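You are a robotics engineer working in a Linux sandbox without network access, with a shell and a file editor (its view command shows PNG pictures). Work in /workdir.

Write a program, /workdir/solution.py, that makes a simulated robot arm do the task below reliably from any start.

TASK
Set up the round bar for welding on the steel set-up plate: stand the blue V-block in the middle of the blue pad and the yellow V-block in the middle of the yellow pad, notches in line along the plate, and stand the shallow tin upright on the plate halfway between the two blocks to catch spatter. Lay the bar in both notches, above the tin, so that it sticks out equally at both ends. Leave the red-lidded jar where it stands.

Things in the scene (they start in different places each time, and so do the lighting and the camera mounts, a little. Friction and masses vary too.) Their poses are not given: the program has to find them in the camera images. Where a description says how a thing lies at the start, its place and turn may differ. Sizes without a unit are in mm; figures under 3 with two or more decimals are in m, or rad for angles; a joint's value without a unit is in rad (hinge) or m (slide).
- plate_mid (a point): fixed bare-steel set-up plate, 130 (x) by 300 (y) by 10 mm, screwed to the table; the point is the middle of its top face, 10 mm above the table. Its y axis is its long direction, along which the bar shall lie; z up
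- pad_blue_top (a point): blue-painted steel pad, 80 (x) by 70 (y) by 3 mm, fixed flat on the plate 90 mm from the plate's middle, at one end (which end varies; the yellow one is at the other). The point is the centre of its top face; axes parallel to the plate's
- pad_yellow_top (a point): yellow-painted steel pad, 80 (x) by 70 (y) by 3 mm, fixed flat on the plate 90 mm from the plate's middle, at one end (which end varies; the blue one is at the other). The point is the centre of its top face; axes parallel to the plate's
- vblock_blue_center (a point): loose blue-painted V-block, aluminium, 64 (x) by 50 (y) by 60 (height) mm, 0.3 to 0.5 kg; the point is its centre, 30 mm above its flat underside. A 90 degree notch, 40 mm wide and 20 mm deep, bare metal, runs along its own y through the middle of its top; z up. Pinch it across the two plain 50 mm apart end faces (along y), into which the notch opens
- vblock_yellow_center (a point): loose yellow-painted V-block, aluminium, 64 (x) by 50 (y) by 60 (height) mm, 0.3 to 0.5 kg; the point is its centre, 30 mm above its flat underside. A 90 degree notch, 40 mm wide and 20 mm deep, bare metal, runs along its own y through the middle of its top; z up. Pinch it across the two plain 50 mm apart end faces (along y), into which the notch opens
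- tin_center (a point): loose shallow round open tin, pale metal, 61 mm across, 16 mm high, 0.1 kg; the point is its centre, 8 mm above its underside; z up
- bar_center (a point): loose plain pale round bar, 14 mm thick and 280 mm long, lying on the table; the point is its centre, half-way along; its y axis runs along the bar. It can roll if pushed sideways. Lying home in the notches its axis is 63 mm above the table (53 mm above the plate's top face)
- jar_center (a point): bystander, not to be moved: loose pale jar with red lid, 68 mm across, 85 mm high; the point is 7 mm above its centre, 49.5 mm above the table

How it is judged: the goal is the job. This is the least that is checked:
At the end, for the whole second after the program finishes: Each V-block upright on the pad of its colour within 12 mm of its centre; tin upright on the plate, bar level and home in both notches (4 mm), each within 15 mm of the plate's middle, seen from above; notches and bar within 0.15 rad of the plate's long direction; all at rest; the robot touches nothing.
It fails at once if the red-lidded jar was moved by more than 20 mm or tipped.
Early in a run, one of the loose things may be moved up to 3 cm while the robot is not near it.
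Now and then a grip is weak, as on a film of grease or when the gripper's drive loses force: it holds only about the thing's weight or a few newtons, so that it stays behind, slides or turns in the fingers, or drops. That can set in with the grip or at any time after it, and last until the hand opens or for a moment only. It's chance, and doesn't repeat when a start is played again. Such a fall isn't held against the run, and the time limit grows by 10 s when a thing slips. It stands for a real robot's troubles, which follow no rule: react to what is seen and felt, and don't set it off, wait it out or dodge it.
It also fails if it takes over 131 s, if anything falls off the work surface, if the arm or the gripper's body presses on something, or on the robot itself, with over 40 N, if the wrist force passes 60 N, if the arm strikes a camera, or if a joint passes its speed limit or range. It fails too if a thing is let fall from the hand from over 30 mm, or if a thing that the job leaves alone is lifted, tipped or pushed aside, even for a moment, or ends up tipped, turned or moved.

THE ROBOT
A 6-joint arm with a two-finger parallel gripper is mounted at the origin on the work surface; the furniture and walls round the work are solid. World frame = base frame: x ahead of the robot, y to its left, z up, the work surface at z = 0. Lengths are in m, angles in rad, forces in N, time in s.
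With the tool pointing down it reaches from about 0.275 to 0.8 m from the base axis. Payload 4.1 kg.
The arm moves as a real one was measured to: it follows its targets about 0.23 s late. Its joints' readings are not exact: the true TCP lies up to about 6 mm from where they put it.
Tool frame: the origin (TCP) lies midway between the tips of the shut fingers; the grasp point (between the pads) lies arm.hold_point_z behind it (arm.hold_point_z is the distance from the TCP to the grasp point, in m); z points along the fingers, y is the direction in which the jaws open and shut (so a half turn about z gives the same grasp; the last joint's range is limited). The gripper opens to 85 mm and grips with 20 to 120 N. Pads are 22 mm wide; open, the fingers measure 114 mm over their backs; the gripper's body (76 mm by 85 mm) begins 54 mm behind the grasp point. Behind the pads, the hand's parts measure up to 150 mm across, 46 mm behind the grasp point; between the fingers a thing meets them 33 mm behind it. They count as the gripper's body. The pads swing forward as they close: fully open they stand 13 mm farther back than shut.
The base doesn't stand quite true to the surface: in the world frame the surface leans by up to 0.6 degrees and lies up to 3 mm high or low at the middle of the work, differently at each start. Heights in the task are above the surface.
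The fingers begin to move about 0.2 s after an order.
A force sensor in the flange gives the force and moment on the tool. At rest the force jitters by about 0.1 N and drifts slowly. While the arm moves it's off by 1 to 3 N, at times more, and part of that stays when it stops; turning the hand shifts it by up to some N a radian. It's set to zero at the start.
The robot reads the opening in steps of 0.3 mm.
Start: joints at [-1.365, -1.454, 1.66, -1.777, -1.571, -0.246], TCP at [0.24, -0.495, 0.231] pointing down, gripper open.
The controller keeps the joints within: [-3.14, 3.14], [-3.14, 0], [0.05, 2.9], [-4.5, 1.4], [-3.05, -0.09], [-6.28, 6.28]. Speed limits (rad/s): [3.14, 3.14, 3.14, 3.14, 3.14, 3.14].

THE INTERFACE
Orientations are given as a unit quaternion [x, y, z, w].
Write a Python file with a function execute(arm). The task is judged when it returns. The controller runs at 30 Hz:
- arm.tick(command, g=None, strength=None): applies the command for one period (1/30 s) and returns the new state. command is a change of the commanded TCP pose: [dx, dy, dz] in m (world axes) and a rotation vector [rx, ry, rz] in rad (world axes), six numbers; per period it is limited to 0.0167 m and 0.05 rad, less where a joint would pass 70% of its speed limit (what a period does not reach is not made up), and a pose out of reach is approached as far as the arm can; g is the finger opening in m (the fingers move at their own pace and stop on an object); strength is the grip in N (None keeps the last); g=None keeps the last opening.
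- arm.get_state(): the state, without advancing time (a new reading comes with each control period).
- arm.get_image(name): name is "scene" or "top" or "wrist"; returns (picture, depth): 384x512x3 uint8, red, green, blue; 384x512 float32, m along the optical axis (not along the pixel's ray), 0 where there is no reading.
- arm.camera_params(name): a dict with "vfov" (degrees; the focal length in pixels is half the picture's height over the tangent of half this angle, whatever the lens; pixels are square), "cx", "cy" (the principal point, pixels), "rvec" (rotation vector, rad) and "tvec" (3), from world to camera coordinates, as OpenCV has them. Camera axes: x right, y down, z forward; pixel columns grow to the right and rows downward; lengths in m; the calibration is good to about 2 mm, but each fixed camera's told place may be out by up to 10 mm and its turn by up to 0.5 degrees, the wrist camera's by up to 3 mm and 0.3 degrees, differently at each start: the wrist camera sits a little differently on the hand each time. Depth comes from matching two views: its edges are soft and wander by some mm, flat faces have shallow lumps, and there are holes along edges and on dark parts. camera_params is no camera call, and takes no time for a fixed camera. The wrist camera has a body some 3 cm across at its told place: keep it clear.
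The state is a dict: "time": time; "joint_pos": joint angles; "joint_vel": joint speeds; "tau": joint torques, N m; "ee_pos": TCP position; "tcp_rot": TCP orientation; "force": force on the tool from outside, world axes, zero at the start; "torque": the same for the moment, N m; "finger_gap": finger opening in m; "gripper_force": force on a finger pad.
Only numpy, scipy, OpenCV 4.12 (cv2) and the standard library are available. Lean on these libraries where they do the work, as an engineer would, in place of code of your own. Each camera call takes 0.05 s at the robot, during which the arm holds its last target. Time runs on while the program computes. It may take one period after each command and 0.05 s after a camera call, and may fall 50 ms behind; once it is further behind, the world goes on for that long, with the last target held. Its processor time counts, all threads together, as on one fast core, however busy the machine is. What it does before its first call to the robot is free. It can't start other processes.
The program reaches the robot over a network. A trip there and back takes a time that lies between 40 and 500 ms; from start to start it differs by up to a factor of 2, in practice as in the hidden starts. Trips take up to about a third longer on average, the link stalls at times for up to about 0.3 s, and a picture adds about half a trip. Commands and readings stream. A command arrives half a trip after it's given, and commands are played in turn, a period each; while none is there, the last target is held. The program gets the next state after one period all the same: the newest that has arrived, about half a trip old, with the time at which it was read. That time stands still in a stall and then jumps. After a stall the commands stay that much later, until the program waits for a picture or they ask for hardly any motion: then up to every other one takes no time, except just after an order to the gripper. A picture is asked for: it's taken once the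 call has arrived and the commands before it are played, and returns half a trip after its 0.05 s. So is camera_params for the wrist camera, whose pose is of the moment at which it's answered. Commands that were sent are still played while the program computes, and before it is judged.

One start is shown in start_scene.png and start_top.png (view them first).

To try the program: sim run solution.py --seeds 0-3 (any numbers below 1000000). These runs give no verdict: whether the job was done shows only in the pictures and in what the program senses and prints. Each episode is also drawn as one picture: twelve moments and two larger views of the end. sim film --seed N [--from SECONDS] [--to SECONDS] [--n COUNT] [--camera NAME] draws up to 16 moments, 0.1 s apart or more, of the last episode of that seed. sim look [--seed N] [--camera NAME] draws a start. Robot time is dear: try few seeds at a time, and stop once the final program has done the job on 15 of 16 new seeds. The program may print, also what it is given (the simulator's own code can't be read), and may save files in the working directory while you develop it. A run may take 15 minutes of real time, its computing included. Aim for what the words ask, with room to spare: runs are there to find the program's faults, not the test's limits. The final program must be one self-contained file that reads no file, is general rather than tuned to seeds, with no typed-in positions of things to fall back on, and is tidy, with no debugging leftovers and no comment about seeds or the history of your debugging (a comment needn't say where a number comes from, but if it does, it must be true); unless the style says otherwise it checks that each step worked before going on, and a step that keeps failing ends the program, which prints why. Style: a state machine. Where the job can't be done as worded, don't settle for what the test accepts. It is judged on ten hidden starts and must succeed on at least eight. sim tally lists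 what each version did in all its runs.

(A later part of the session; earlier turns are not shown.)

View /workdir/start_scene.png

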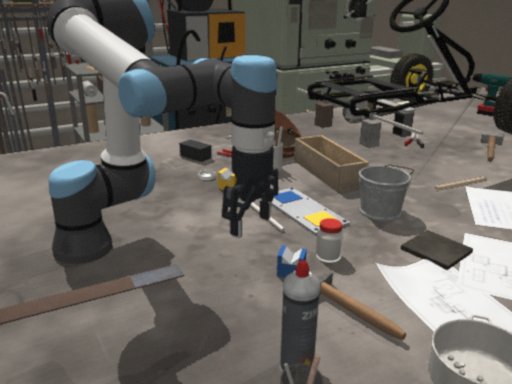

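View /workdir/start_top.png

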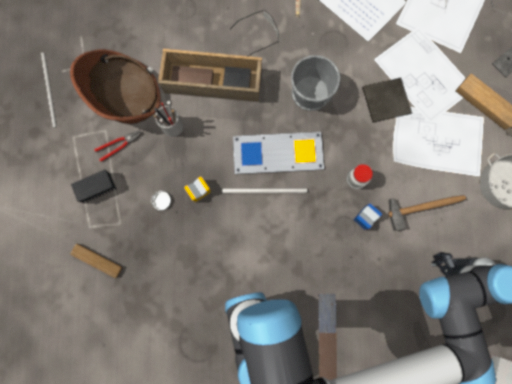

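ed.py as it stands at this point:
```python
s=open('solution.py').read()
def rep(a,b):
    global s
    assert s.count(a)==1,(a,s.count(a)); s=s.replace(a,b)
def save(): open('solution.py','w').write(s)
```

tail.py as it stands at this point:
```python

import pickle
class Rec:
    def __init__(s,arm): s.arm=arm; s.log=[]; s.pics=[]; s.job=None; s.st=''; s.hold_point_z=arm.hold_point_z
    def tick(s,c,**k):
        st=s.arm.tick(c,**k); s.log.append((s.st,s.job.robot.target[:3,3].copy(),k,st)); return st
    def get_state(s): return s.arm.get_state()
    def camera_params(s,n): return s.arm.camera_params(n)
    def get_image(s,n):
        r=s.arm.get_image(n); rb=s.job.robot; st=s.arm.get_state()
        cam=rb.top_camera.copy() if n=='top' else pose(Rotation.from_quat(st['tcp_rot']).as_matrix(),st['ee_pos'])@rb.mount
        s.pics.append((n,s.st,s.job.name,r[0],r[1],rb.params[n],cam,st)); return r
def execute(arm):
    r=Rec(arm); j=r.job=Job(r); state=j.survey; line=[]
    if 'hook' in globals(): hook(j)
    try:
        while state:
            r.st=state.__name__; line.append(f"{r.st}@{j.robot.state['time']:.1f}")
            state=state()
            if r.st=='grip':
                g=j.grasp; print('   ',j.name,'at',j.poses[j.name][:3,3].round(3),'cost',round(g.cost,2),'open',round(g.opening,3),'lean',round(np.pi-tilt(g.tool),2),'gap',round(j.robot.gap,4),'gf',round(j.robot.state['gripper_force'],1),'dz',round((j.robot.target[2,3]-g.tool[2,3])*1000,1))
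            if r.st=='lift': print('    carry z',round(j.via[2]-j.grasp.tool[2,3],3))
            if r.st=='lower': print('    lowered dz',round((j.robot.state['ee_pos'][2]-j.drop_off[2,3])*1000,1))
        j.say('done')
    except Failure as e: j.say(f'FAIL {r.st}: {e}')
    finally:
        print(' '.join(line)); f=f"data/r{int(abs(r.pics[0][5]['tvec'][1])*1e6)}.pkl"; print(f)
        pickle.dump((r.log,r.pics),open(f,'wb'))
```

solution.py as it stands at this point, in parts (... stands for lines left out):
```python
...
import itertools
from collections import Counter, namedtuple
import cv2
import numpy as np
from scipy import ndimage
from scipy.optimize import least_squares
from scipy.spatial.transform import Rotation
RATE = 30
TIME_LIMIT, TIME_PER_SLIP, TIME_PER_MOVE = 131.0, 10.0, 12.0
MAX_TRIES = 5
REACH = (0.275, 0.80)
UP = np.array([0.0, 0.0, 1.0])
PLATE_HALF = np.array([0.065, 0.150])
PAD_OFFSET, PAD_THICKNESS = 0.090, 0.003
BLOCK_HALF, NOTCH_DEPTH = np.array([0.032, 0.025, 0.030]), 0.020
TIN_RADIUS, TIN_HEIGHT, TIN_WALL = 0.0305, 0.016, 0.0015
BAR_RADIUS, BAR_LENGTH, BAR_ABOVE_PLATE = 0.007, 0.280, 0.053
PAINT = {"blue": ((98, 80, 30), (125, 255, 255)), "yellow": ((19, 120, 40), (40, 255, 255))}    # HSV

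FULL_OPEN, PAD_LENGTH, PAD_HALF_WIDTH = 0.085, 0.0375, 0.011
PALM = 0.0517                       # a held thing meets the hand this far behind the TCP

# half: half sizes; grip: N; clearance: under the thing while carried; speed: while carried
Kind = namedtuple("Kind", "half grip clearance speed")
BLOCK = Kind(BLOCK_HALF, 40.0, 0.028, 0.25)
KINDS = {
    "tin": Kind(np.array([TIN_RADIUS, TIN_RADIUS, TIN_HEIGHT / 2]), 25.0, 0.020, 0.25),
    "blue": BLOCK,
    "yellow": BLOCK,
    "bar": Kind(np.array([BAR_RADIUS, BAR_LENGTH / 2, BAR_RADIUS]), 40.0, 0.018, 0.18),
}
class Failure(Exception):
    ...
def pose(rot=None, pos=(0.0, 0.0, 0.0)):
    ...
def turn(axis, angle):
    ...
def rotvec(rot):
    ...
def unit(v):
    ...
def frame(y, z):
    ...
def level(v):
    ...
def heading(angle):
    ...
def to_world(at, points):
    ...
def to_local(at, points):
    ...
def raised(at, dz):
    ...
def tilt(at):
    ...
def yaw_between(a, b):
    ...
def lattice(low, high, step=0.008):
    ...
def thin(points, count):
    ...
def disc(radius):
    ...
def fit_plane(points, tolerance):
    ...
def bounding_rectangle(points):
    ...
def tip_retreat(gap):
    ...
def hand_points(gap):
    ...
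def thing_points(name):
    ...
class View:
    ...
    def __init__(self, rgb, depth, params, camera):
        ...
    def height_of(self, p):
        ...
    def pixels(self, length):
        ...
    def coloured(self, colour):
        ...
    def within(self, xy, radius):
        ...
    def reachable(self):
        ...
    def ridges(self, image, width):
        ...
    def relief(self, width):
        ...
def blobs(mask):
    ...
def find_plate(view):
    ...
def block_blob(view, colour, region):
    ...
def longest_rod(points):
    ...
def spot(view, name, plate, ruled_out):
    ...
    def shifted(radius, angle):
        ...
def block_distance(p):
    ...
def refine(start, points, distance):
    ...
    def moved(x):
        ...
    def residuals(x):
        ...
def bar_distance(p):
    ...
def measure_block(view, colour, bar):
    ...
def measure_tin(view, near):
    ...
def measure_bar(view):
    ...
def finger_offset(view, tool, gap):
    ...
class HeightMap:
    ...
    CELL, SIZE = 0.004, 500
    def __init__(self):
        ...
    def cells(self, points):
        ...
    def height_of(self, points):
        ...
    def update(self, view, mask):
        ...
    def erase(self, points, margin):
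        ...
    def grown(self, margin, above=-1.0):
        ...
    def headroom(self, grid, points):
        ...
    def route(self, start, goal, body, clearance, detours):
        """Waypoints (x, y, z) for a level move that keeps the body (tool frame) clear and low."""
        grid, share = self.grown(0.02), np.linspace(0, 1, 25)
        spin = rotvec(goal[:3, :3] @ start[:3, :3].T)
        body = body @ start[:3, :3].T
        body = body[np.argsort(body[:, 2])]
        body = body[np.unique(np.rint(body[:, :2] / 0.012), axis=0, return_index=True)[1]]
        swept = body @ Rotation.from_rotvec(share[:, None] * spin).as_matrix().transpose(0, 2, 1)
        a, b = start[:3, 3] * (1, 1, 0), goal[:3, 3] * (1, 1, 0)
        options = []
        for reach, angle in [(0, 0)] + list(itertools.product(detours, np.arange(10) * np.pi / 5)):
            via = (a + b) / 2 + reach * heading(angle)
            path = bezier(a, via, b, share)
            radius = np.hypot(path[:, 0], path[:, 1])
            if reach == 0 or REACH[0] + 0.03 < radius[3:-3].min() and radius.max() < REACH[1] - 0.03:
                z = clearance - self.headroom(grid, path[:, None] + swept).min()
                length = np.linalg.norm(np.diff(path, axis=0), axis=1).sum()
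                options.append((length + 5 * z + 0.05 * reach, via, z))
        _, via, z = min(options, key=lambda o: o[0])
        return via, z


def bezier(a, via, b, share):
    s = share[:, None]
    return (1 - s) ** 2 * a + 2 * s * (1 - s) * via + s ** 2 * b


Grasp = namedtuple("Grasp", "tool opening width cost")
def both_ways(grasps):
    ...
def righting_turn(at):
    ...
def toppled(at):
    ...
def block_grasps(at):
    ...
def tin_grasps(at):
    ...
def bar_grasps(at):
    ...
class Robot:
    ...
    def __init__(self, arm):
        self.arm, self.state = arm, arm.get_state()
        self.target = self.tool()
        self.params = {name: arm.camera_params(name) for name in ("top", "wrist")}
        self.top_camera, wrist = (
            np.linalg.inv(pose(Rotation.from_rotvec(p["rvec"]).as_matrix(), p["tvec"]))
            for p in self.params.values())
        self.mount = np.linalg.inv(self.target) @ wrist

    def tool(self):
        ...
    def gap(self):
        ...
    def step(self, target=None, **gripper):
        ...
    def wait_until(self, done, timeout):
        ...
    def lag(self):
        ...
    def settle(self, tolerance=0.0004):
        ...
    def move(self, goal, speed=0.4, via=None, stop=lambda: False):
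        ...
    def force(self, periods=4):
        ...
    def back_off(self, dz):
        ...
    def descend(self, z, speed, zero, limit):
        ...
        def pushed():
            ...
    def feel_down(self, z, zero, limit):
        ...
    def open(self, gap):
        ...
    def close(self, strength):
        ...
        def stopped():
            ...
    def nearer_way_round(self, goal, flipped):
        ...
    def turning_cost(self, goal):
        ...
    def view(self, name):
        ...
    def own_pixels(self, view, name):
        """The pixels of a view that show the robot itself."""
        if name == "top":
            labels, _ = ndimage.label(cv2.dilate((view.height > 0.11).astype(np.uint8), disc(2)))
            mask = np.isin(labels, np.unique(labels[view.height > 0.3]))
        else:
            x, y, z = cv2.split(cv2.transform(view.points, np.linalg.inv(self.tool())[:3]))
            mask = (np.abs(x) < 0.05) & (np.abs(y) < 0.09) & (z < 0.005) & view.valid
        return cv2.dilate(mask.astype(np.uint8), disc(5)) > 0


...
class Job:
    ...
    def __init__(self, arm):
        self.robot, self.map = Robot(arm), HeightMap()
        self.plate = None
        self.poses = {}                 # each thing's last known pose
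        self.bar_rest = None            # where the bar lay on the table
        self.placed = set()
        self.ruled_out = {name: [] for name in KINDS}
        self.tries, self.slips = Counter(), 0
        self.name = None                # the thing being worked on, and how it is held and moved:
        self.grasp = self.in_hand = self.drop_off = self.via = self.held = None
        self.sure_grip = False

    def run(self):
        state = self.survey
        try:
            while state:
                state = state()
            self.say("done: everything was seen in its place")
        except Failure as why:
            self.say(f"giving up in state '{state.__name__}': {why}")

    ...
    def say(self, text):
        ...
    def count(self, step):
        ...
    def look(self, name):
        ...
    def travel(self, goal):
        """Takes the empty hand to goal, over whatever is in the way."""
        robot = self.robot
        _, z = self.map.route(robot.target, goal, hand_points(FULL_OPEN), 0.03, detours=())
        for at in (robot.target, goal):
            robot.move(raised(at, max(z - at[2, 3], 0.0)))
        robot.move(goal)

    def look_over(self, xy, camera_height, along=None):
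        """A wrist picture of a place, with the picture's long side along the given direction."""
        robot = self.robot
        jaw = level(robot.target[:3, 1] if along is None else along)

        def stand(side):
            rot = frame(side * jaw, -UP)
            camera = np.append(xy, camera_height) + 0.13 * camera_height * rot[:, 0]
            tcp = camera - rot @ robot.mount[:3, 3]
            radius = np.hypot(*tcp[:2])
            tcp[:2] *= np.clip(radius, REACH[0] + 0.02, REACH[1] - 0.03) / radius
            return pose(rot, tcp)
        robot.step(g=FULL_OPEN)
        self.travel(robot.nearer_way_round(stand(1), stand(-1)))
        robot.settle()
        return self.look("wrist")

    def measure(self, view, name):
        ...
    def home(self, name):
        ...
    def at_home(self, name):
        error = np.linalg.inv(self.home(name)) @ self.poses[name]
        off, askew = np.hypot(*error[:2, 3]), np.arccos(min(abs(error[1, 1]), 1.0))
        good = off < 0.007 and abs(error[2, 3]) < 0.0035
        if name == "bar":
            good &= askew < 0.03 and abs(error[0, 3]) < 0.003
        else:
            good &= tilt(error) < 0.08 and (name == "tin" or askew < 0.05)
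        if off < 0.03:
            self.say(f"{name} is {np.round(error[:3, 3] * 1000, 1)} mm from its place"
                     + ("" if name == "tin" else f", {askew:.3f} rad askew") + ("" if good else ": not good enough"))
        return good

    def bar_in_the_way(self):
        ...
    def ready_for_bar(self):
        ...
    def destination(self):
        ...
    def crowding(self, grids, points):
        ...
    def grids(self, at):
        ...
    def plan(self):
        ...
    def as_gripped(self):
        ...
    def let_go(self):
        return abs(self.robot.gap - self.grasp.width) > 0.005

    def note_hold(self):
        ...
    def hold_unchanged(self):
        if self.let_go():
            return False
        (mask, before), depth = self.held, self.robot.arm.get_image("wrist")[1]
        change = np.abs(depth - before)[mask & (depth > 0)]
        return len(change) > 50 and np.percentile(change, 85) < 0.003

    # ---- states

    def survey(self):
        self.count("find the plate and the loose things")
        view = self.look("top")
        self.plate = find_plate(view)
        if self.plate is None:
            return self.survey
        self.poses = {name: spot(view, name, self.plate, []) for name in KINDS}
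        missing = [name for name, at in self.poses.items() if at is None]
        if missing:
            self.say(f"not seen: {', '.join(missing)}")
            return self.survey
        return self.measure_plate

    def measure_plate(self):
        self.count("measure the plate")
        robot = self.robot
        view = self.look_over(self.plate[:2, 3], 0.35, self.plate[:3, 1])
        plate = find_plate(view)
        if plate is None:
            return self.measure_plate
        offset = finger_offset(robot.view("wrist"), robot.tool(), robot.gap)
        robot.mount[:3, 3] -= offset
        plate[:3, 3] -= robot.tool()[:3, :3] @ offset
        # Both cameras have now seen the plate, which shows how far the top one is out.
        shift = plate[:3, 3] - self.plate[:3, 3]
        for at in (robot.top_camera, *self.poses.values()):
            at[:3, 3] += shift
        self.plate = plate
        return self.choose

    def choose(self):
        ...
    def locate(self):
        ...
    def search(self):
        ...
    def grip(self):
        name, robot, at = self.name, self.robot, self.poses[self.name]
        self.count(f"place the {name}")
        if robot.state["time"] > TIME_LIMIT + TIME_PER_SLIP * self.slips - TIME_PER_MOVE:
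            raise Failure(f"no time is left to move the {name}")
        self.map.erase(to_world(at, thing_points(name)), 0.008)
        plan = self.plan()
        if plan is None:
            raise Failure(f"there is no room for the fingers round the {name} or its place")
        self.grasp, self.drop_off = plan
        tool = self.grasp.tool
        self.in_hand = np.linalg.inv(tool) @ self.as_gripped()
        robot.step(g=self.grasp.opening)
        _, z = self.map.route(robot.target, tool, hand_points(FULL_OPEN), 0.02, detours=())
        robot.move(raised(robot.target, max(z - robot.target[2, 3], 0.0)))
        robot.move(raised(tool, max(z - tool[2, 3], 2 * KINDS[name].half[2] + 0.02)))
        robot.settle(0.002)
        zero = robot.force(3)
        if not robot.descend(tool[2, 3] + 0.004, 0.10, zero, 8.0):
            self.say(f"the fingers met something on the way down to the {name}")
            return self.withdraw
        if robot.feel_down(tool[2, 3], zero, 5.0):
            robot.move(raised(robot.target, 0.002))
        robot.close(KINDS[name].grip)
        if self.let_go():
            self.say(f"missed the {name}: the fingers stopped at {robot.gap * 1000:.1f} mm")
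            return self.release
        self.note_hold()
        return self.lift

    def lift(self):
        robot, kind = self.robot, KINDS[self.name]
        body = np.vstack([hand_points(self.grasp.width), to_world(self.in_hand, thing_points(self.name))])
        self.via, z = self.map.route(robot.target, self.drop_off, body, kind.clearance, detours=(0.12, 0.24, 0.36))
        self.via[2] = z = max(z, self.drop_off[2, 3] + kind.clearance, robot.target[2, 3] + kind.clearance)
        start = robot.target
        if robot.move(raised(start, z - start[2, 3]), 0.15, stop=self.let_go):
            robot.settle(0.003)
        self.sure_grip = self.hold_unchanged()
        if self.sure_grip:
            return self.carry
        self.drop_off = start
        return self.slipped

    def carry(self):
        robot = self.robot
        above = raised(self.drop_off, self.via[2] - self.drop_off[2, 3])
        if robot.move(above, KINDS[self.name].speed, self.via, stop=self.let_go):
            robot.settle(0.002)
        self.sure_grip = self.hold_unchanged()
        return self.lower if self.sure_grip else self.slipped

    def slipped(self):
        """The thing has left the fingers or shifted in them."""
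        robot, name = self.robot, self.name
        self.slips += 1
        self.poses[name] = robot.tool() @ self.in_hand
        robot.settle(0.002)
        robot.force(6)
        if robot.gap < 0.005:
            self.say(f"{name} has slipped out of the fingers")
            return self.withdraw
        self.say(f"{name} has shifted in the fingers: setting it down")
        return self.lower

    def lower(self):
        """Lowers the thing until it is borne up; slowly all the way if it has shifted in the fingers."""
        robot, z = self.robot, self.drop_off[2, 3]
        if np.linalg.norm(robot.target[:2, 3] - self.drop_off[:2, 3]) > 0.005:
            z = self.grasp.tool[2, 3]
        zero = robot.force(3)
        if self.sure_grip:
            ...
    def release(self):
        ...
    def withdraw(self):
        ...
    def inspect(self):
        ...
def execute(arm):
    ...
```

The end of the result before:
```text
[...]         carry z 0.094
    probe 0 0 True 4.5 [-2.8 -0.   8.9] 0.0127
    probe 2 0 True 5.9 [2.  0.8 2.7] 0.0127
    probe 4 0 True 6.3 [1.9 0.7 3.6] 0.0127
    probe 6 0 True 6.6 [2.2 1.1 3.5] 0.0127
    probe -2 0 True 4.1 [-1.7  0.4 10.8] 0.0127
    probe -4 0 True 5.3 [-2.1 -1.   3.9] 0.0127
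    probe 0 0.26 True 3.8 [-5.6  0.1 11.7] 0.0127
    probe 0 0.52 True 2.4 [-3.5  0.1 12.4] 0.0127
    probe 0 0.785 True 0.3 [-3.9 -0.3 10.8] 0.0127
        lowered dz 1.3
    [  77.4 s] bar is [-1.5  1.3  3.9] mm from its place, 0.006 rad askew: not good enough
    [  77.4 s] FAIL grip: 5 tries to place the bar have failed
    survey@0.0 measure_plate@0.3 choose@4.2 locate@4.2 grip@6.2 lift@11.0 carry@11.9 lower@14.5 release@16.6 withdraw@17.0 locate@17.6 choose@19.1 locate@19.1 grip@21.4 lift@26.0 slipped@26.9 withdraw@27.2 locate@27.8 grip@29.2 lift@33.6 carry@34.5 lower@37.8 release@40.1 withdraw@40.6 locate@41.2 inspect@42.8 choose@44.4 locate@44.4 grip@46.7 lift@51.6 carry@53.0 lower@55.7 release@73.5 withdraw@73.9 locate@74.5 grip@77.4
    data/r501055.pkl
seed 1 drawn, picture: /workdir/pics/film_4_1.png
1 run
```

```bash
cd /workdir; python3 - <<'E'
from ed import *
rep('''FULL_OPEN, PAD''','''# In contact the bar behaves as if it had four flats. Laid in the notches the way it lay on the
# table it rides 4 mm high; turned by this much about its axis it sits home.
BAR_SEATING_TURN = np.pi / 4

FULL_OPEN, PAD''')
rep('''        """Waypoints (x, y, z) for a level move that keeps the body (tool frame) clear and low."""''',
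'''        """Bend point and TCP height of a short, low, level move that keeps the body (tool frame) clear."""''')
rep('''        body = body @ start[:3, :3].T
        body = body[np.argsort(body[:, 2])]
        body = body[np.unique(np.rint(body[:, :2] / 0.012), axis=0, return_index=True)[1]]
''','''        body = body[np.union1d(*(underside(body @ at[:3, :3].T) for at in (start, goal)))] @ start[:3, :3].T
''')
rep('''def bezier(''','''def underside(points):
    """The indices of the lowest point in each small upright column."""
    order = np.argsort(points[:, 2])
    return order[np.unique(np.rint(points[order, :2] / 0.012), axis=0, return_index=True)[1]]


def bezier(''')
rep('''        self.mount = np.linalg.inv(self.target) @ wrist
''','''        self.mount = np.linalg.inv(self.target) @ wrist
        self.mount[:3, 3] -= finger_offset(self.view("wrist"), self.tool(), self.gap)
''')
rep('''        robot = self.robot
        view = self.look_over(self.plate[:2, 3], 0.35, self.plate[:3, 1])
        plate = find_plate(view)
''','''        plate = find_plate(self.look_over(self.plate[:2, 3], 0.35, self.plate[:3, 1]))
''')
rep('''        offset = finger_offset(robot.view("wrist"), robot.tool(), robot.gap)
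        robot.mount[:3, 3] -= offset
        plate[:3, 3] -= robot.tool()[:3, :3] @ offset
''','')
rep("for at in (robot.top_camera,","for at in (self.robot.top_camera,")
rep('''            mask = np.isin(labels, np.unique(labels[view.height > 0.3]))''','''            hand = view.within(self.state["ee_pos"], 0.08) & (view.height > self.state["ee_pos"][2] - 0.02)
            mask = np.isin(labels, np.unique(labels[hand | (view.height > 0.3)])) & (labels > 0)''')
rep('''        robot.settle()
        return self.look("wrist")''','''        robot.settle(0.01)
        self.look("top")
        robot.settle()
        return self.look("wrist")''')
rep("good = off < 0.007 and abs(error[2, 3]) < 0.0035","good = off < 0.007 and abs(error[2, 3]) < (0.0028 if name == \"bar\" else 0.004)")
rep('''        return abs(self.robot.gap - self.grasp.width) > 0.005''','''        return abs(self.robot.gap - self.grip_gap) > 0.004''')
rep('''        if self.let_go():
            self.say(f"missed''','''        self.grip_gap = robot.gap
        if not -0.005 < robot.gap - self.grasp.width < 0.007:
            self.say(f"missed''')
rep("self.via = self.held = None","self.via = self.held = self.grip_gap = None")
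rep('''        self.sure_grip = self.hold_unchanged()
        return self.lower if self.sure_grip else self.slipped
''','''        self.sure_grip = self.hold_unchanged()
        if not self.sure_grip:
            return self.slipped
        return self.turn_bar if self.name == "bar" and self.ready_for_bar() else self.lower

    def turn_bar(self):
        """Turns the bar above the notches so that it will sit home, with the hand leaning to the base."""
        robot = self.robot
        if self.grip_gap > 2 * BAR_RADIUS + 0.003:      # gripped across its corners: turned already
            return self.lower
        grids, hand = self.grids(self.home("bar")), hand_points(self.grasp.width + 0.012)
        options = []
        for share in (1.0, -1.0, 0.8, -0.8, 0.0):
            change = self.in_hand @ pose(turn((0, 1, 0), share * BAR_SEATING_TURN)) @ np.linalg.inv(self.in_hand)
            tool = self.drop_off @ change
            leans_out = share != 0 and tool[:2, 2] @ tool[:2, 3] < 0
            options.append((self.crowding(grids, to_world(tool, hand)) + 20 * (1 - abs(share)) + 5 * leans_out, change))
        _, change = min(options, key=lambda o: o[0])
        self.drop_off = self.drop_off @ change
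        if robot.move(robot.target @ change, stop=self.let_go):
            robot.settle(0.002)
        self.sure_grip = self.hold_unchanged()
        return self.lower if self.sure_grip else self.slipped
''')
rep('''        robot = self.robot
        robot.move(raised(robot.target, 0.085), 0.25)
''','''        """Draws the fingers out along their pads, then rises."""
        robot = self.robot
        rot, tcp = robot.target[:3, :3], robot.target[:3, 3]
        out = tcp + 0.03 * frame(rot[:, 1], UP)[:, 2]
        robot.move(pose(rot, out + 0.055 * UP), 0.2, via=out)
''')
save()
E
cat solution.py tail.py > dev.py; sim run dev.py --seeds 23; sim run dev.py --seeds 20
```

```text
seed 23: stopped at 0.24 s: the program stopped with an error, or used up its computing time (0.24 s)
  peaks (forces smoothed over 0.04 s; joint_speed as a share of its limit): {'wrist_N': 0.02, 'joint_speed': 0.0}
  printed:
    Traceback (most recent call last):
      File "/workdir/dev.py", line 1098, in execute
        r=Rec(arm); j=r.job=Job(r); state=j.survey; line=[]
                            ~~~^^^
      File "/workdir/dev.py", line 699, in __init__
        self.robot, self.map = Robot(arm), HeightMap()
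                               ~~~~~^^^^^
      File "/workdir/dev.py", line 558, in __init__
        self.mount[:3, 3] -= finger_offset(self.view("wrist"), self.tool(), self.gap)
                                           ~~~~~~~~~^^^^^^^^^
      File "/workdir/dev.py", line 676, in view
        rgb, depth = self.arm.get_image(name)
                     ~~~~~~~~~~~~~~~~~~^^^^^^
      File "/workdir/dev.py", line 1094, in get_image
        r=s.arm.get_image(n); rb=s.job.robot; st=s.arm.get_state()
                                 ^^^^^^^^^^^
    AttributeError: 'NoneType' object has no attribute 'robot'
1 run
seed 20: stopped at 0.29 s: the program stopped with an error, or used up its computing time (0.29 s)
  peaks (forces smoothed over 0.04 s; joint_speed as a share of its limit): {'wrist_N': 0.02, 'joint_speed': 0.0}
  printed:
    Traceback (most recent call last):
      File "/workdir/dev.py", line 1098, in execute
        r=Rec(arm); j=r.job=Job(r); state=j.survey; line=[]
                            ~~~^^^
      File "/workdir/dev.py", line 699, in __init__
        self.robot, self.map = Robot(arm), HeightMap()
                               ~~~~~^^^^^
      File "/workdir/dev.py", line 558, in __init__
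        self.mount[:3, 3] -= finger_offset(self.view("wrist"), self.tool(), self.gap)
                                           ~~~~~~~~~^^^^^^^^^
      File "/workdir/dev.py", line 676, in view
        rgb, depth = self.arm.get_image(name)
                     ~~~~~~~~~~~~~~~~~~^^^^^^
      File "/workdir/dev.py", line 1094, in get_image
        r=s.arm.get_image(n); rb=s.job.robot; st=s.arm.get_state()
                                 ^^^^^^^^^^^
    AttributeError: 'NoneType' object has no attribute 'robot'
1 run
```

```bash
cd /workdir; wc -l solution.py; python3 - <<'E'
from ed import *
rep('''        self.mount[:3, 3] -= finger_offset(self.view("wrist"), self.tool(), self.gap)
''','')
rep('''    def survey(self):''','''    def calibrate(self):
        robot = self.robot
        robot.mount[:3, 3] -= finger_offset(robot.view("wrist"), robot.tool(), robot.gap)
        return self.survey

    def survey(self):''')
rep("        state = self.survey\n","        state = self.calibrate\n")
save()
E
sed -i 's/state=j.survey/state=j.calibrate/; s/r.pics\[0\]\[5\]/r.pics[1][5]/' tail.py
cat solution.py tail.py > dev.py; sim run dev.py --seeds 23
```

```text
1084 solution.py
seed 23: stopped at 135.33 s: the program stopped with an error, or used up its computing time (135.33 s, 0.94 s of it while the program computed)
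  peaks (forces smoothed over 0.04 s; joint_speed as a share of its limit): {'wrist_N': 18.23, 'joint_speed': 0.65}
  printed:
    Traceback (most recent call last):
      File "/workdir/dev.py", line 1116, in execute
        pickle.dump((r.log,r.pics),open(f,'wb'))
        ~~~~~~~~~~~^^^^^^^^^^^^^^^^^^^^^^^^^^^^^
    OSError: [Errno 27] File too large
        tin at [0.338 0.337 0.013] cost 0.0 open 0.085 lean 0.0 gap 0.0581 gf 26.0 dz 0.0
        carry z 0.043
        lowered dz 0.7
    [  19.6 s] tin is [-1.1 -0.2  0.4] mm from its place
        blue at [0.525 0.318 0.036] cost 0.0 open 0.078 lean 0.0 gap 0.0494 gf 47.2 dz 0.0
        carry z 0.054
        lowered dz 0.8
    [  35.2 s] blue is [-1.1 -0.9  0.4] mm from its place, 0.012 rad askew
        yellow at [ 0.488 -0.333  0.04 ] cost 3.18 open 0.068 lean 0.8 gap 0.0496 gf 42.7 dz 0.0
        carry z 0.107
        lowered dz -0.7
    [  56.6 s] yellow is [ 1.8  0.1 -0.5] mm from its place, 0.009 rad askew
    [  58.2 s] tin is [-0.7 -0.4  0.5] mm from its place
    [  58.2 s] blue is [-0.9 -2.   0. ] mm from its place, 0.005 rad askew
    [  58.2 s] yellow is [2.8 0.7 0.1] mm from its place, 0.017 rad askew
        bar at [0.429 0.067 0.014] cost 0.0 open 0.04 lean 0.0 gap 0.0127 gf 42.0 dz 0.0
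        carry z 0.1
    [  69.8 s] bar has shifted in the fingers: setting it down
        lowered dz 7.3
    [  78.5 s] bar is [0.2 0.2 3.7] mm from its place, 0.005 rad askew: not good enough
        bar at [0.667 0.047 0.075] cost 0.0 open 0.04 lean 0.0 gap 0.0124 gf 43.1 dz 0.0
        carry z 0.033
        lowered dz 1.3
    [  92.0 s] bar is [-3.2  0.1 -0.1] mm from its place, 0.007 rad askew: not good enough
        bar at [0.67  0.046 0.071] cost 0.0 open 0.04 lean 0.0 gap 0.0166 gf 39.0 dz 0.0
        carry z 0.038
    [  98.0 s] bar has shifted in the fingers: setting it down
        lowered dz 0.2
    [ 106.6 s] bar is [-4.   1.1 -0. ] mm from its place, 0.012 rad askew: not good enough
        bar at [0.671 0.045 0.071] cost 0.0 open 0.04 lean 0.0 gap 0.0166 gf 39.0 dz 0.0
        carry z 0.037
    [ 112.8 s] bar has shifted in the fingers: setting it down
        lowered dz 0.1
    [ 120.8 s] bar is [-4.8  1.3  0. ] mm from its place, 0.014 rad askew: not good enough
        bar at [0.671 0.044 0.071] cost 0.0 open 0.04 lean 0.0 gap 0.0166 gf 39.0 dz 0.0
        carry z 0.038
    [ 127.1 s] bar has shifted in the fingers: setting it down
        lowered dz 0.1
    [ 135.3 s] bar is [-5.4  0.8  0.1] mm from its place, 0.010 rad askew: not good enough
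    [ 135.3 s] FAIL grip: 5 tries to place the bar have failed
    calibrate@0.0 survey@0.2 measure_plate@0.4 choose@3.9 locate@3.9 grip@6.4 lift@10.9 carry@11.7 lower@15.0 release@17.0 withdraw@17.4 locate@18.0 choose@19.6 locate@19.6 grip@21.7 lift@26.9 carry@27.8 lower@30.7 release@32.8 withdraw@33.2 locate@33.9 choose@35.2 locate@35.2 grip@37.5 lift@43.3 carry@44.7 lower@48.4 release@52.1 withdraw@52.5 locate@53.1 inspect@56.6 choose@58.2 locate@58.2 grip@60.4 lift@65.2 carry@66.5 slipped@69.4 lower@69.8 release@74.6 withdraw@75.0 locate@75.7 grip@78.5 lift@83.3 carry@84.0 turn_bar@84.3 lower@85.8 release@88.0 withdraw@88.3 locate@89.0 grip@92.0 lift@96.8 slipped@97.6 lower@98.0 release@103.0 withdraw@103.3 locate@104.0 grip@106.6 lift@111.7 slipped@112.4 lower@112.8 release@117.2 withdraw@117.6 locate@118.3 grip@120.8 lift@125.9 slipped@126.7 lower@127.1 release@131.6 withdraw@132.0 locate@132.7 grip@135.3
    data/r516836.pkl
seed 23 drawn, picture: /workdir/pics/film_7_23.png
1 run
```

```bash
cd /workdir; ls -la data; sim film --seed 23 --from 65 --to 73.5 --n 12 --camera wrist; grep -c '^$' solution.py
```

View /workdir/pics/film_7_23.png

```text
total 164440
drwxr-xr-x 2 agent agent     4096 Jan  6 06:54 .
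drwxr-xr-x 4 agent agent     4096 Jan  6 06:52 ..
-rw-r--r-- 1 agent agent 11296100 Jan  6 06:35 p43.pkl
-rw-r--r-- 1 agent agent 30163446 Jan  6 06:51 r501055.pkl
-rw-r--r-- 1 agent agent 67108864 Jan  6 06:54 r516836.pkl
-rw-r--r-- 1 agent agent 59803901 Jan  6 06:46 r538544.pkl
picture: /workdir/pics/part_1_23.png
182
```

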